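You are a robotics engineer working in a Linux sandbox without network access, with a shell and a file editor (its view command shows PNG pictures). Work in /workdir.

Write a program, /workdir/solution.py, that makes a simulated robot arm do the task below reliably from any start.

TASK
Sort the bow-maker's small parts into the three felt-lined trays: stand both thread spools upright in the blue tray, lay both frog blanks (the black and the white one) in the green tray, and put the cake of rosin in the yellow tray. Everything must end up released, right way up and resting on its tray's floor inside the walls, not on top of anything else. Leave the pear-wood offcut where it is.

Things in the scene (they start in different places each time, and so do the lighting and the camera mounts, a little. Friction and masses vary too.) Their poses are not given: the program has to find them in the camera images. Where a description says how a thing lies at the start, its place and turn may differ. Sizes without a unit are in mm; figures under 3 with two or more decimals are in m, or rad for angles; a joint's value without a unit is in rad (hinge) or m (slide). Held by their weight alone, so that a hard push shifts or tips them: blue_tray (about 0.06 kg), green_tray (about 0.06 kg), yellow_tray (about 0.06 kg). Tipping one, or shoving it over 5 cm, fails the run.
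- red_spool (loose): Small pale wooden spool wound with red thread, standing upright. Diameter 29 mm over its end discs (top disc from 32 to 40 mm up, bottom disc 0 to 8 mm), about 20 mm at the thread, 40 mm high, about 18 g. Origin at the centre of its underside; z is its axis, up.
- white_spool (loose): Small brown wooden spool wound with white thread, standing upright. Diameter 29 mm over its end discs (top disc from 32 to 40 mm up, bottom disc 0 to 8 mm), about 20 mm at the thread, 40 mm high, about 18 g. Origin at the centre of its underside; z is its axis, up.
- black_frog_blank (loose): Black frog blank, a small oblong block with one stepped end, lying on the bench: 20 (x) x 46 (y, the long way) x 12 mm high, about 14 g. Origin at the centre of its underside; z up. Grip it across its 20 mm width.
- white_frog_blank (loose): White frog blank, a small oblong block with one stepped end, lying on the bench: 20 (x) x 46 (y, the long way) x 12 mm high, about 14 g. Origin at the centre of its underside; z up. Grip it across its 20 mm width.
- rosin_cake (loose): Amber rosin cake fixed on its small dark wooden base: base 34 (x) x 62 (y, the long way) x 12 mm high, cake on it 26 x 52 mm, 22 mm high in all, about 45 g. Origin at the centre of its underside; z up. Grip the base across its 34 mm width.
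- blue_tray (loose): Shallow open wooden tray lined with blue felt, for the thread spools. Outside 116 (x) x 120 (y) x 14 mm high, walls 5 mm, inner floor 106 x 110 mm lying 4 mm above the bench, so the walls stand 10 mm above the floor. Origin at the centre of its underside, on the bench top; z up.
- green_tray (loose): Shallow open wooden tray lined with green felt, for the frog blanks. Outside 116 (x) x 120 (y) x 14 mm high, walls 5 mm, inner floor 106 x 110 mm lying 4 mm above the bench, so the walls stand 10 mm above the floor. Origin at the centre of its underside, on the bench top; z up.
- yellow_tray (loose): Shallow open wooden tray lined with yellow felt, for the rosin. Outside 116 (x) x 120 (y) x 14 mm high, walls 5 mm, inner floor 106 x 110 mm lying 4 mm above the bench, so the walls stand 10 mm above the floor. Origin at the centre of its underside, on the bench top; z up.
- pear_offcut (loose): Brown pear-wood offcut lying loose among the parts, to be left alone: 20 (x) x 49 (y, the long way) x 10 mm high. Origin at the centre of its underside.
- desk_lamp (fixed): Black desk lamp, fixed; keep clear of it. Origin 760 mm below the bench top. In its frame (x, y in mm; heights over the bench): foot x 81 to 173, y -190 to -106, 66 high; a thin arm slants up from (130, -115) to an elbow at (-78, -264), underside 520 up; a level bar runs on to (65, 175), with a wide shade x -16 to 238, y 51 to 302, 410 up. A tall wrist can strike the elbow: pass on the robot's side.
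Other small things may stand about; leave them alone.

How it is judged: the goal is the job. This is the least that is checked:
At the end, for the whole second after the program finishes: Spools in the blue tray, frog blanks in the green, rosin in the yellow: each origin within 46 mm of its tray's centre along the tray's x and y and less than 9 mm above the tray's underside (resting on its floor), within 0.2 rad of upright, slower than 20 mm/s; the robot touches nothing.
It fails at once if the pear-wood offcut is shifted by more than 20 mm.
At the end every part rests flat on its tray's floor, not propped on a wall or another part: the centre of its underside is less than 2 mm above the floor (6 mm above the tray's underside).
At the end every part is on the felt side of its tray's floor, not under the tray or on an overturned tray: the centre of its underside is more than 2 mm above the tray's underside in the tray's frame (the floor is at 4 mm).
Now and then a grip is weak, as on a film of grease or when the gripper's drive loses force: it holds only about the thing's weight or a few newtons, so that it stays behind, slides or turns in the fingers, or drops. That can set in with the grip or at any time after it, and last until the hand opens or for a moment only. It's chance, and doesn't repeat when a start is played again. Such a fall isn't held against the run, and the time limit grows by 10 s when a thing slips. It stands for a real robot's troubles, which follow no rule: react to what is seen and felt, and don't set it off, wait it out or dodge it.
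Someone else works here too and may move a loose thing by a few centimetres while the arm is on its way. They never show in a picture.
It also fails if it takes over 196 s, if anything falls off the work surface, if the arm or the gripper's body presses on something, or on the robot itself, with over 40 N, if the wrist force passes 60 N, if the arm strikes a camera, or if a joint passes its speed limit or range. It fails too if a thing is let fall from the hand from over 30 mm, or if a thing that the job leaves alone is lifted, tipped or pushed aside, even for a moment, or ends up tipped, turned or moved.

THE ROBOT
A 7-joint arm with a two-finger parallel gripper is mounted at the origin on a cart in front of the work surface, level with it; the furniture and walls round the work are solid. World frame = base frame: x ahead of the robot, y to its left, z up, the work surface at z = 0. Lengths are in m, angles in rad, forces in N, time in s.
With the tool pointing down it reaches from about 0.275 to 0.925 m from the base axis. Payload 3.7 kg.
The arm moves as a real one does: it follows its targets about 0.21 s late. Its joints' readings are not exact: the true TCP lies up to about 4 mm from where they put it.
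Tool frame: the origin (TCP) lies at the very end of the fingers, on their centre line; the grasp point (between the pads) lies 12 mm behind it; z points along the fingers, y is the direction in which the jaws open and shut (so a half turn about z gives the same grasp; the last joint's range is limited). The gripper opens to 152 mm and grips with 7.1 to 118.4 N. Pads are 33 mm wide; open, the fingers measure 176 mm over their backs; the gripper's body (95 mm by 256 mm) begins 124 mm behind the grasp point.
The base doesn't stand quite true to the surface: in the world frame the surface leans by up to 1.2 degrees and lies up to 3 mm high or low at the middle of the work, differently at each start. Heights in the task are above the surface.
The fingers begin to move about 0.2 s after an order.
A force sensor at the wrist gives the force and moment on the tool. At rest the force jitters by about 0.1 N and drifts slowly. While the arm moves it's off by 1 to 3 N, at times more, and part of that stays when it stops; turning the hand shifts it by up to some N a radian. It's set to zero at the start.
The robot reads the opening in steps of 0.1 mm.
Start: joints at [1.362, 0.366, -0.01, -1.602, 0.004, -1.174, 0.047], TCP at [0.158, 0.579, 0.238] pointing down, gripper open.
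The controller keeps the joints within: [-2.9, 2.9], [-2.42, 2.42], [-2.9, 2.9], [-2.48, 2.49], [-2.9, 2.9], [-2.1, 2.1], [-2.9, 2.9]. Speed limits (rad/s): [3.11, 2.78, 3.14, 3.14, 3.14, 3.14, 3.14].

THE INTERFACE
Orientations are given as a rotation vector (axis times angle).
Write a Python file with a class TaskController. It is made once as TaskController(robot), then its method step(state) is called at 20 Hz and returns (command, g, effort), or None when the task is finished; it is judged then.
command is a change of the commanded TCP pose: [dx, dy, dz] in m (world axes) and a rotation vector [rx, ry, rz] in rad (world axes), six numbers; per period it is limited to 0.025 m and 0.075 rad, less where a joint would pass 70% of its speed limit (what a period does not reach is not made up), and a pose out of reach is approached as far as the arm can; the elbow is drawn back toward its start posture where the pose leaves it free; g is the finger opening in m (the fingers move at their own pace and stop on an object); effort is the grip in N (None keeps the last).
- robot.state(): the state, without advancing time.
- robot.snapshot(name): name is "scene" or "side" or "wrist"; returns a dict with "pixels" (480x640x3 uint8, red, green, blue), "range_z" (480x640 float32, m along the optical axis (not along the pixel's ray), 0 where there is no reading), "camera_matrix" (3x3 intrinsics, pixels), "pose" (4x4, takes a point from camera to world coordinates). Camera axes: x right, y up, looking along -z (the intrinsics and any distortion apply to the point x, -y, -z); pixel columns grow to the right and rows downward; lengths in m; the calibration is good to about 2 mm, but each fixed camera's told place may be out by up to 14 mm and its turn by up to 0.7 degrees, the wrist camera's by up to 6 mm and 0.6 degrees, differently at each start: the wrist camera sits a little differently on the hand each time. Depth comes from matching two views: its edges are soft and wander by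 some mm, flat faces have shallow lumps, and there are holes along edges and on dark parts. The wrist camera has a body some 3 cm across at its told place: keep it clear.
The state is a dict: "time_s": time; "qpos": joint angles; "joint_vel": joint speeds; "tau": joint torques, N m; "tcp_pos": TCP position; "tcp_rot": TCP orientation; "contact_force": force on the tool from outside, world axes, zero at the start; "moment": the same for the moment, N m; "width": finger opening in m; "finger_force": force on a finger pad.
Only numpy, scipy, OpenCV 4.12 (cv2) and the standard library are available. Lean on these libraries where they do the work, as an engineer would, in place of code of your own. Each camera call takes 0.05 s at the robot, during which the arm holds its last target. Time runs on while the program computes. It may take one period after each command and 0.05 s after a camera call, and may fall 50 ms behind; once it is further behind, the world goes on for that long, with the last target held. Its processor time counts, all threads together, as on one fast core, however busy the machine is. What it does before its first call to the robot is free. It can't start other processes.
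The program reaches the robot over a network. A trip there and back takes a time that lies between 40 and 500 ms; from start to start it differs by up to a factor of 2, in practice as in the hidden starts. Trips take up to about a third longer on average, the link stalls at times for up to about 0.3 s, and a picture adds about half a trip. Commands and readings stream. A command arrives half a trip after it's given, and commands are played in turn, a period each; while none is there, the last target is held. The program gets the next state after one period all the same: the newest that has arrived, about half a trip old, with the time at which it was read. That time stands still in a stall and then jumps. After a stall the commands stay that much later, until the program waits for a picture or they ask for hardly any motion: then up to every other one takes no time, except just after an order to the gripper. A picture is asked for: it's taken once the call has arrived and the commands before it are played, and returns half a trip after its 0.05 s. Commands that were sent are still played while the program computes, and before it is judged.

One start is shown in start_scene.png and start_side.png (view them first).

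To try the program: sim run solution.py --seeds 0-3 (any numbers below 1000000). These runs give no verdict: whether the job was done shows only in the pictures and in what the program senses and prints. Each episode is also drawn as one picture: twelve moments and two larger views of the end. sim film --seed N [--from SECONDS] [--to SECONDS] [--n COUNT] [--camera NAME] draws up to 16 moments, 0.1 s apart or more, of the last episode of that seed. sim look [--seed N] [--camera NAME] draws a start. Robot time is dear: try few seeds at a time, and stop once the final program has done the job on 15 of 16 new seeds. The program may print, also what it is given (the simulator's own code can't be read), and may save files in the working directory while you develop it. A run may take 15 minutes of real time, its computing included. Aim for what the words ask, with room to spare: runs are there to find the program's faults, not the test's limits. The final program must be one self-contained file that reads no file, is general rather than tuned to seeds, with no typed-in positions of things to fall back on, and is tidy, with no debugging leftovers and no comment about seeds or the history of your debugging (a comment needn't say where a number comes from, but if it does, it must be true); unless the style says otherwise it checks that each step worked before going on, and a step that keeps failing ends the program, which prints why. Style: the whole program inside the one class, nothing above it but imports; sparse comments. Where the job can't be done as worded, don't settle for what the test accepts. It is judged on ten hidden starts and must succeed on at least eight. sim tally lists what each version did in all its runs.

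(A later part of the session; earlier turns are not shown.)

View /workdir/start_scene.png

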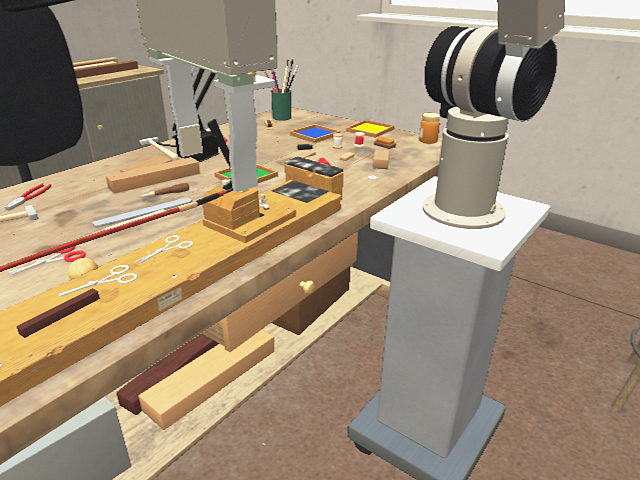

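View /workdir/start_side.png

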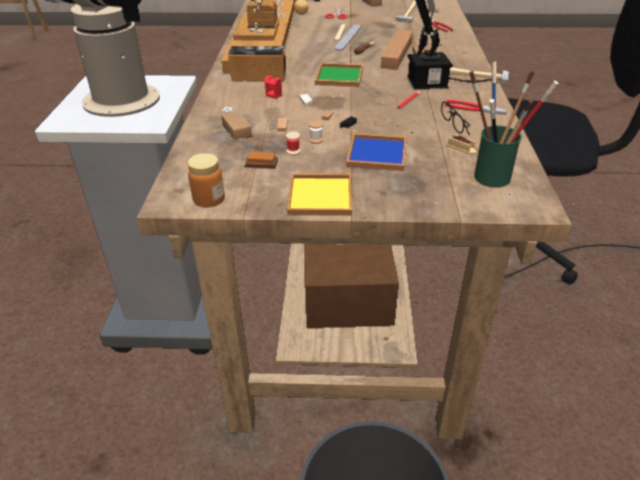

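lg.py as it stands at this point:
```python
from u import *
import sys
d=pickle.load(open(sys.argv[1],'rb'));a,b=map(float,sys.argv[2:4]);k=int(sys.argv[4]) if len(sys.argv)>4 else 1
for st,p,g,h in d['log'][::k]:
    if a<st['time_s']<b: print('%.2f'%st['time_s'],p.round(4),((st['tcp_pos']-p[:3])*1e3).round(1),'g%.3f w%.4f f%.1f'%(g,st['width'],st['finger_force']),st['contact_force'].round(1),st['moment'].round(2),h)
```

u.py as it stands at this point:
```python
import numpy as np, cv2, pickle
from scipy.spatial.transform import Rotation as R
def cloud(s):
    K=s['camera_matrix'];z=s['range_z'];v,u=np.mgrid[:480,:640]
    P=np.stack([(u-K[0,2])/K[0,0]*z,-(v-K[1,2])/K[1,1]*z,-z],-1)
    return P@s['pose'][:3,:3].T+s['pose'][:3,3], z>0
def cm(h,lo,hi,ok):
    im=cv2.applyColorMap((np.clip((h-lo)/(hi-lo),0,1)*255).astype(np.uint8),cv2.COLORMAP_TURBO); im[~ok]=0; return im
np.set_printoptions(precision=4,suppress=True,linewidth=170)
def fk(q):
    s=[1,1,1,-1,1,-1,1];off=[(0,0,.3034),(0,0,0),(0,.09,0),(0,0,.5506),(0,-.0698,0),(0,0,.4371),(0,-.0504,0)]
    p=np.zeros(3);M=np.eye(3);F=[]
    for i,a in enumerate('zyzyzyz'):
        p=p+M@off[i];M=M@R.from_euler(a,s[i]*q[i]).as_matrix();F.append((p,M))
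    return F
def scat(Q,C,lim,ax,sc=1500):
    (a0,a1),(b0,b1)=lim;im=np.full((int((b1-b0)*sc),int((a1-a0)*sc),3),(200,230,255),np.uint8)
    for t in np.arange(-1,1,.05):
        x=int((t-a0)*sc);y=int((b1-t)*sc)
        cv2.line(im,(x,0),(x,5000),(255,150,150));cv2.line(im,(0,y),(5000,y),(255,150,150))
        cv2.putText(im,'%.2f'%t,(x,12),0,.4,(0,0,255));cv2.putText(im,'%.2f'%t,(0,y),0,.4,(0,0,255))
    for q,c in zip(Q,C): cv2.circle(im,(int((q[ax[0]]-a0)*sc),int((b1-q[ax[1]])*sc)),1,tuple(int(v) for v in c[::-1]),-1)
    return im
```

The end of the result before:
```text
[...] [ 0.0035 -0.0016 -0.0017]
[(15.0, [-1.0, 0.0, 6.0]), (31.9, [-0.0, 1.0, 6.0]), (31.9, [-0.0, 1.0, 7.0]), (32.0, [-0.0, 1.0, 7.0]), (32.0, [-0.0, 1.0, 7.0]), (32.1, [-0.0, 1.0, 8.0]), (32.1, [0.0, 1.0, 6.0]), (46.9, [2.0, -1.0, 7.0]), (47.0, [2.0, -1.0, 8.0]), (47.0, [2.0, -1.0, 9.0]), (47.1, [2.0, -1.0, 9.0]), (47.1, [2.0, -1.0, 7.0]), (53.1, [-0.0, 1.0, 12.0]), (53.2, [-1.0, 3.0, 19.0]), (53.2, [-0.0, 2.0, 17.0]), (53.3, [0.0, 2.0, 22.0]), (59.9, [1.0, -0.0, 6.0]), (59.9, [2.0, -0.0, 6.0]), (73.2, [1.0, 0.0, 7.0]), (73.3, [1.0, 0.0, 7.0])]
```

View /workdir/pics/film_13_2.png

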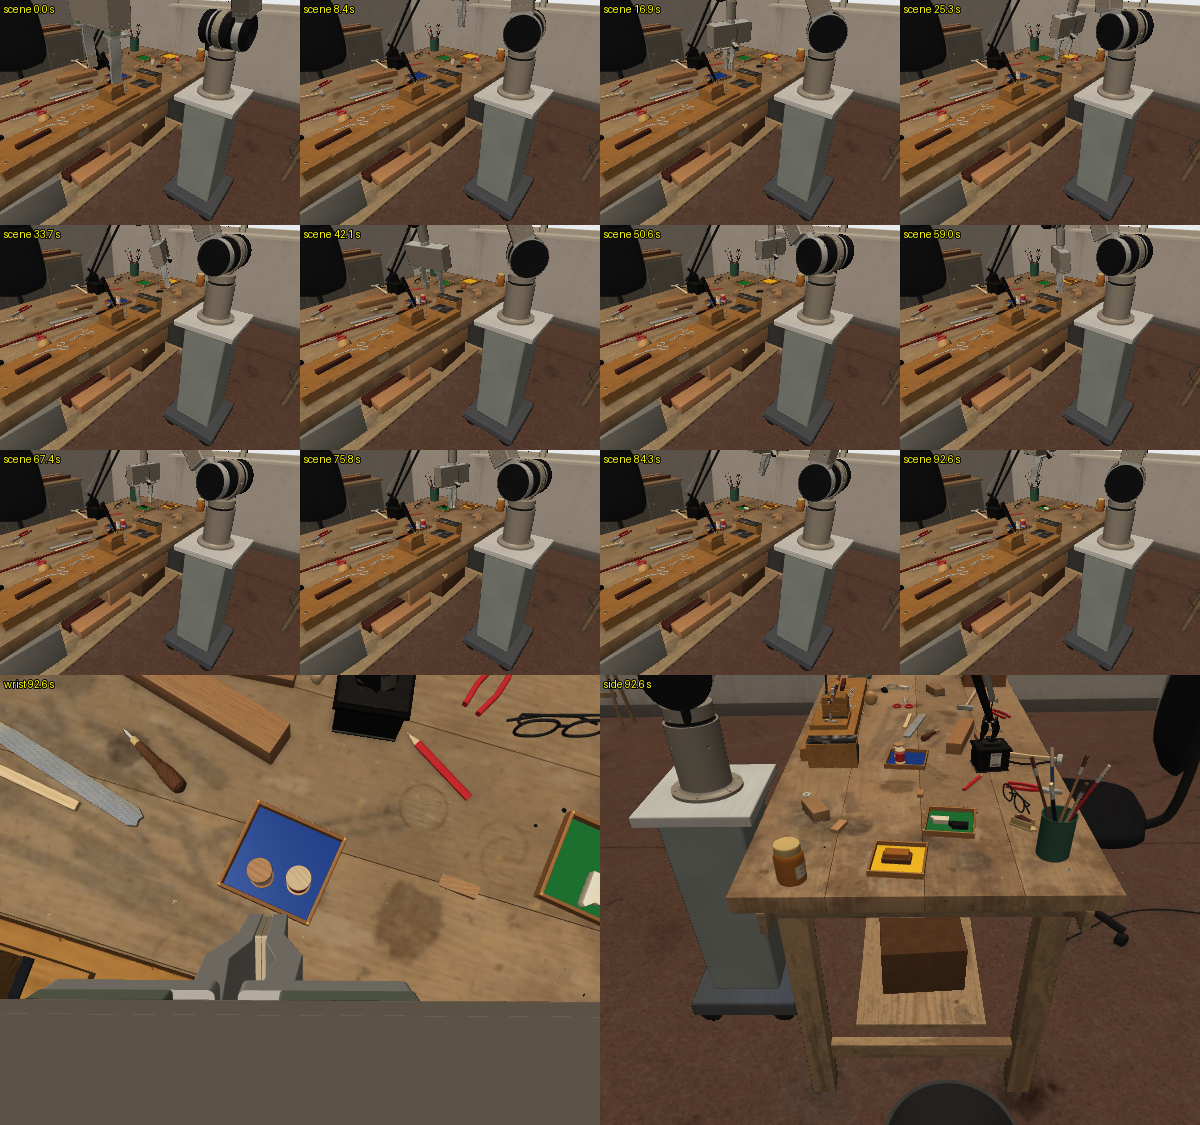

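```bash
cd /workdir; python3 lg.py d/r_217458566.pkl 88.3 91.8 2|cut -c1-130; echo; python3 lg.py d/r_217408231.pkl 52 55.5 2|cut -c1-130; cat > sh.py <<'E'
from u import *
import sys
d=pickle.load(open(sys.argv[1],'rb'));a,b=map(float,sys.argv[2:4]);o=[]
for s in d['shots']:
    if a<s['t']<b:
        im=s['shot']['pixels'][:360,:,::-1].copy();cv2.putText(im,'%.1f %s'%(s['t'],','.join(s['seen'])),(4,354),0,.5,(0,255,255),1);o.append(im)
o=o[:12]
while len(o)%3:o.append(o[0]*0)
cv2.imwrite('m.png',np.vstack([np.hstack(o[i:i+3]) for i in range(0,len(o),3)]))
E
python3 sh.py d/r_217408231.pkl 0 58
```

View /workdir/m.png

```text
88.39 [ 0.4433 -0.0912  0.0364  0.4923  0.    ] [-0.   0.   2.6] g0.038 w0.0380 f0.0 [-0.3 -0.   0.2] [-0.02 -0.02 -0.01] False
88.49 [ 0.4433 -0.0913  0.0308  0.4923  0.    ] [-0.1  0.1  8.2] g0.038 w0.0380 f0.0 [-0.3 -0.   0.3] [-0.02 -0.02  0.  ] False
88.59 [ 0.4433 -0.0914  0.0242  0.4922  0.    ] [-0.1  0.2 14.7] g0.038 w0.0380 f0.0 [-0.3 -0.   0.4] [-0.01 -0.01  0.01] False
88.70 [ 0.4433 -0.0915  0.0177  0.4922  0.    ] [ 0.2  0.3 20.4] g0.038 w0.0380 f0.0 [-0.2  0.3  0.2] [-0.02  0.   -0.  ] False
88.80 [ 0.4433 -0.0917  0.0111  0.4922  0.    ] [ 1.2  0.5 25.4] g0.038 w0.0380 f0.0 [-0.3  0.   0.5] [-0.01  0.01  0.  ] False
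88.89 [ 0.4434 -0.0917  0.0055  0.4921  0.    ] [ 2.5  0.5 28.4] g0.038 w0.0380 f0.0 [-0.3  0.1  1.5] [-0.   -0.01 -0.  ] False
88.99 [ 0.4434 -0.0918  0.0031  0.4921  0.    ] [ 2.2  0.3 24.5] g0.038 w0.0380 f0.0 [-0.3  0.1  0.5] [-0.02 -0.01 -0.  ] False
89.09 [ 0.4434 -0.0918  0.0029  0.4921  0.    ] [ 1.1 -0.  16.7] g0.038 w0.0380 f0.0 [-0.1  0.2 -0.2] [-0.01 -0.    0.  ] False
89.20 [ 0.4434 -0.0918  0.0029  0.4921  0.    ] [ 0.1 -0.4  8.8] g0.038 w0.0380 f0.0 [-0.7  0.4 -0.2] [-0.02 -0.   -0.  ] False
89.29 [ 0.4434 -0.0918  0.0029  0.4921  0.    ] [-0.4 -0.4  3.9] g0.038 w0.0380 f0.0 [-0.4 -0.2 -0.2] [-0.01 -0.02  0.  ] False
89.39 [ 0.4434 -0.0918  0.0029  0.4921  0.    ] [-0.4 -0.1  1.2] g0.038 w0.0380 f0.0 [-0.   0.2  0.2] [-0.02 -0.01  0.01] False
89.49 [ 0.4434 -0.0918  0.0029  0.4921  0.    ] [-0.1  0.5  0.4] g0.000 w0.0380 f0.0 [-0.4  0.1  0.1] [-0.02 -0.02  0.  ] False
89.59 [ 0.4434 -0.0918  0.0029  0.4921  0.    ] [-0.2  0.4 -0.1] g0.000 w0.0380 f0.0 [-0.1 -0.1  0.2] [-0.01 -0.02  0.  ] False
89.70 [ 0.4434 -0.0918  0.0029  0.4921  0.    ] [-0.4  0.3 -0.6] g0.000 w0.0380 f0.0 [-0.3 -0.1  0.4] [-0.   -0.02  0.  ] False
89.79 [ 0.4434 -0.0918  0.0029  0.4921  0.    ] [-0.7  0.2 -1. ] g0.000 w0.0380 f0.0 [-0.  -0.   0.2] [-0.01 -0.02  0.01] False
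89.89 [ 0.4434 -0.0918  0.0029  0.4921  0.    ] [-0.9  0.1 -1.4] g0.000 w0.0258 f0.0 [-0.3 -0.   0.3] [-0.02 -0.02 -0.  ] False
90.00 [ 0.4434 -0.0918  0.0029  0.4921  0.    ] [-1.   0.1 -1.6] g0.000 w0.0198 f18.0 [-3.7  3.8 26.3] [1.08 1.   0.  ] False
90.09 [ 0.4434 -0.0918  0.0032  0.4921  0.    ] [-0.9  0.  -2. ] g0.000 w0.0198 f18.0 [-3.   2.7 27.1] [0.97 0.66 0.02] True
90.20 [ 0.4434 -0.0918  0.0069  0.4921  0.    ] [-0.9 -0.  -5.8] g0.000 w0.0198 f18.0 [-4.1  4.5 37.8] [1.37 1.01 0.01] True
90.29 [ 0.4434 -0.0918  0.0154  0.4921  0.    ] [ -0.9  -0.  -14.4] g0.000 w0.0198 f18.0 [-0.7  2.2 25.1] [0.74 0.11 0.  ] True
90.39 [ 0.4434 -0.0918  0.0252  0.4921  0.    ] [ -0.9  -0.  -24.1] g0.000 w0.0198 f18.0 [-0.7  2.  20.4] [0.67 0.1  0.  ] True
90.50 [ 0.4434 -0.0918  0.0249  0.4921  0.    ] [ -1.   -0.2 -23.3] g0.000 w0.0198 f18.0 [-0.6  0.3 -0.8] [ 0.01  0.02 -0.  ] True
90.60 [ 0.4434 -0.0918  0.0237  0.4921  0.    ] [ -1.   -0.5 -18. ] g0.000 w0.0198 f18.0 [ 0.2 -0.1 -1. ] [-0.02 -0.1  -0.  ] True
90.69 [ 0.4434 -0.0918  0.0218  0.4921  0.    ] [-4.   0.4 -9.2] g0.000 w0.0198 f18.0 [-0.5  0.3 -0.2] [-0.    0.02 -0.  ] True
90.79 [ 0.4434 -0.0918  0.0199  0.4921  0.    ] [-4.6  0.8 -0.6] g0.000 w0.0198 f18.0 [-0.7  0.7  1.2] [ 0.    0.04 -0.  ] True
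90.89 [ 0.4434 -0.0918  0.0179  0.4921  0.    ] [-2.3  0.2  4.6] g0.000 w0.0198 f18.0 [ 0.1 -0.3  0.4] [-0.02 -0.04  0.  ] True
90.99 [ 0.4434 -0.0918  0.016   0.4921  0.    ] [-1.5 -0.3  6.9] g0.000 w0.0198 f18.0 [-0.2  0.   0.1] [-0.02 -0.04 -0.  ] True
91.09 [ 0.4434 -0.0918  0.0141  0.4921  0.    ] [-1.5 -0.6  8.9] g0.000 w0.0198 f18.0 [-0.5  0.1 -0. ] [-0.02 -0.01 -0.  ] True
91.19 [ 0.4434 -0.0918  0.0121  0.4921  0.    ] [-0.7  0.4 10.6] g0.000 w0.0198 f18.0 [-0.8  0.4  0. ] [ 0.03  0.05 -0.  ] True
91.30 [ 0.4434 -0.0918  0.0102  0.4921  0.    ] [ 2.5  0.8 11.3] g0.000 w0.0198 f18.0 [-0.4  0.1  0.6] [-0.   -0.03  0.  ] True
91.40 [ 0.4434 -0.0918  0.0083  0.4921  0.    ] [ 3.8  0.5 10.7] g0.000 w0.0198 f18.0 [-0.1  0.1  0.1] [-0.  0.  0.] True
91.50 [ 0.4434 -0.0918  0.0063  0.4921  0.    ] [ 4.8 -0.1 10. ] g0.000 w0.0198 f18.0 [0.5 0.1 0.3] [-0.03 -0.08 -0.  ] True
91.60 [ 0.4434 -0.0918  0.0044  0.4921  0.    ] [ 3.4 -0.2  8.9] g0.000 w0.0198 f18.0 [-0.  -0.2 -0.1] [-0.01 -0.01 -0.  ] True
91.69 [ 0.4434 -0.0918  0.0032  0.4921  0.    ] [ 1.8 -0.2  7.7] g0.000 w0.0198 f18.0 [-0.4  0.1  0.1] [-0.01  0.01  0.  ] True
91.79 [ 0.4434 -0.0918  0.0029  0.4921  0.    ] [ 0.9 -0.2  5.7] g0.000 w0.0198 f18.0 [-0.2 -0.2  0.3] [-0.01 -0.01 -0.01] True

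52.10 [ 0.5129 -0.3607  0.0059 -0.1032  0.    ] [ 1.2 -0.  16.9] g0.000 w0.0339 f18.0 [ 0.3 -0.1 -0.2] [-0.01  0.   -0.  ] True
52.20 [ 0.5129 -0.3607  0.0057 -0.1032  0.    ] [ 2.4 -0.5 14.7] g0.000 w0.0339 f18.0 [0.4 0.2 0.8] [-0.02 -0.03 -0.  ] True
52.30 [ 0.5129 -0.3607  0.0046 -0.1032  0.    ] [ 2.3 -0.6 11. ] g0.000 w0.0339 f18.0 [-0.3 -0.  -0.5] [-0.01 -0.02 -0.01] True
52.41 [ 0.5129 -0.3607  0.003  -0.1032  0.    ] [1.1 0.1 7.6] g0.000 w0.0339 f18.0 [-0.6  0.1 -1.1] [-0.   -0.   -0.01] True
52.51 [ 0.5129 -0.3607  0.0016 -0.1032  0.    ] [0.6 0.3 6.5] g0.000 w0.0339 f18.0 [-0.2  0.  -0.6] [-0.01 -0.01  0.  ] True
52.61 [ 0.5129 -0.3607  0.001  -0.1032  0.    ] [0.5 0.3 5.5] g0.000 w0.0339 f18.0 [-0.4 -0.1 -0.3] [-0.01 -0.01  0.  ] True
52.71 [ 0.5129 -0.3607  0.0009 -0.1032  0.    ] [0.4 0.3 4. ] g0.000 w0.0339 f18.0 [-0.6 -0.2 -0.5] [-0.01 -0.01 -0.01] True
52.81 [ 0.5129 -0.3607  0.0009 -0.1032  0.    ] [0.3 0.4 2.4] g0.000 w0.0339 f18.0 [-0.4 -0.4 -0.3] [-0.01 -0.02  0.  ] True
52.91 [ 0.5129 -0.3607  0.0009 -0.1032  0.    ] [0.2 0.5 1.3] g0.000 w0.0339 f18.0 [ 0.  -0.2 -0.4] [-0.01 -0.02  0.  ] True
53.00 [ 0.5129 -0.3607  0.0009 -0.1032  0.    ] [-0.   0.6  0.5] g0.043 w0.0339 f18.0 [ 0.1 -0.2 -0.2] [-0.02 -0.01 -0.01] False
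53.10 [ 0.5129 -0.3607  0.0009 -0.1032  0.    ] [-0.1  0.6 -0.2] g0.043 w0.0339 f18.0 [-0.2  1.5 12.5] [ 0.64  0.14 -0.01] False
53.21 [ 0.5129 -0.3607  0.0009 -0.1032  0.    ] [-0.2  0.5 -0.6] g0.043 w0.0339 f18.0 [-0.4  1.9 17. ] [ 0.78  0.1  -0.04] False
53.30 [ 0.5129 -0.3607  0.0009 -0.1032  0.    ] [-0.3  0.6 -1.4] g0.043 w0.0364 f0.0 [-0.5 -0.4 -2. ] [-0.02 -0.03  0.  ] False
53.41 [ 0.5129 -0.3607  0.0012 -0.1032  0.    ] [-1.2  1.2 -2.9] g0.043 w0.0423 f0.0 [-0.2  0.3 -0.3] [ 0.   -0.   -0.01] False
53.51 [ 0.5129 -0.3607  0.0054 -0.1032  0.    ] [-1.5  1.3 -7.7] g0.043 w0.0429 f2.3 [-0.  -0.1  3.8] [ 0.1  -0.13 -0.  ] False
53.61 [ 0.5129 -0.3607  0.0151 -0.1032  0.    ] [ -1.6   1.3 -17.3] g0.043 w0.0429 f0.0 [-0.5  0.2 -0.5] [-0.02 -0.02  0.  ] False
53.71 [ 0.5129 -0.3607  0.0261 -0.1032  0.    ] [ -1.3   1.2 -27.1] g0.043 w0.0431 f0.0 [-0.   0.2 -0.4] [-0.    0.01  0.  ] False
53.81 [ 0.5129 -0.3607  0.0333 -0.1032  0.    ] [  0.5  -0.  -30.4] g0.043 w0.0431 f0.0 [ 0.4  0.2 -0.9] [-0.02 -0.01  0.  ] False
53.91 [ 0.5129 -0.3607  0.0349 -0.1032  0.    ] [ -0.6   0.6 -24.8] g0.043 w0.0431 f0.0 [-0.  -0.2 -0.9] [-0.01 -0.02 -0.  ] False
54.01 [ 0.5129 -0.3607  0.0349 -0.1032  0.    ] [ -3.2   2.3 -15.8] g0.100 w0.0431 f0.0 [-0.5 -0.1 -0.4] [ 0.03  0.07 -0.  ] False
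54.11 [ 0.5129 -0.3607  0.0349 -0.1032  0.    ] [-2.6  2.  -7. ] g0.100 w0.0431 f0.0 [-0.4 -0.3  0.5] [-0.    0.01 -0.01] False
54.20 [ 0.5129 -0.3607  0.0349 -0.1032  0.    ] [-1.   1.1 -2. ] g0.100 w0.0431 f0.0 [-0.1 -0.3  0.6] [-0.03 -0.04  0.  ] False
54.31 [ 0.5129 -0.3607  0.0349 -0.1032  0.    ] [-0.4  0.9 -0.3] g0.100 w0.0466 f0.0 [-0.1 -0.1  0.1] [-0.   -0.02  0.  ] False
54.41 [ 0.5129 -0.3607  0.0349 -0.1032  0.    ] [-0.4  0.9 -0.2] g0.100 w0.0657 f0.0 [-0.2 -0.1 -0.2] [-0. -0. -0.] False
54.50 [ 0.5129 -0.3607  0.0349 -0.1032  0.    ] [-0.2  0.7 -0. ] g0.100 w0.0860 f0.0 [-0.3  0.1  0. ] [-0.01 -0.02 -0.  ] False
54.61 [ 0.5129 -0.3607  0.0349 -0.1032  0.    ] [0.2 0.4 0.3] g0.100 w0.0986 f0.0 [-0.1 -0.1 -0.2] [-0.01 -0.01  0.  ] False
55.04 [ 0.5129 -0.3607  0.035  -0.1032  0.    ] [ 1.5 -0.3  1.4] g0.100 w0.1000 f0.0 [-0.2  0.1 -0.2] [-0.01 -0.01 -0.01] False
55.14 [ 0.5129 -0.3607  0.0357 -0.1032  0.    ] [ 1.6 -0.4  0.8] g0.100 w0.1000 f0.0 [-0.4 -0.2  0. ] [-0.   -0.   -0.01] False
55.24 [ 0.5129 -0.3607  0.036  -0.1032  0.    ] [ 1.6 -0.4  0.5] g0.100 w0.1000 f0.0 [-0.5 -0.1 -0. ] [-0.01 -0.   -0.01] False
55.34 [ 0.5121 -0.3578  0.036  -0.0908  0.    ] [ 2.7 -3.5  0.6] g0.100 w0.1000 f0.0 [-0.4 -0.2  0. ] [-0.  0. -0.] False
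55.44 [ 0.5081 -0.3446  0.0361 -0.0352  0.    ] [  7.  -16.8   1. ] g0.100 w0.1000 f0.0 [-0.3  0.2 -0.3] [-0.   -0.01 -0.01] False
```

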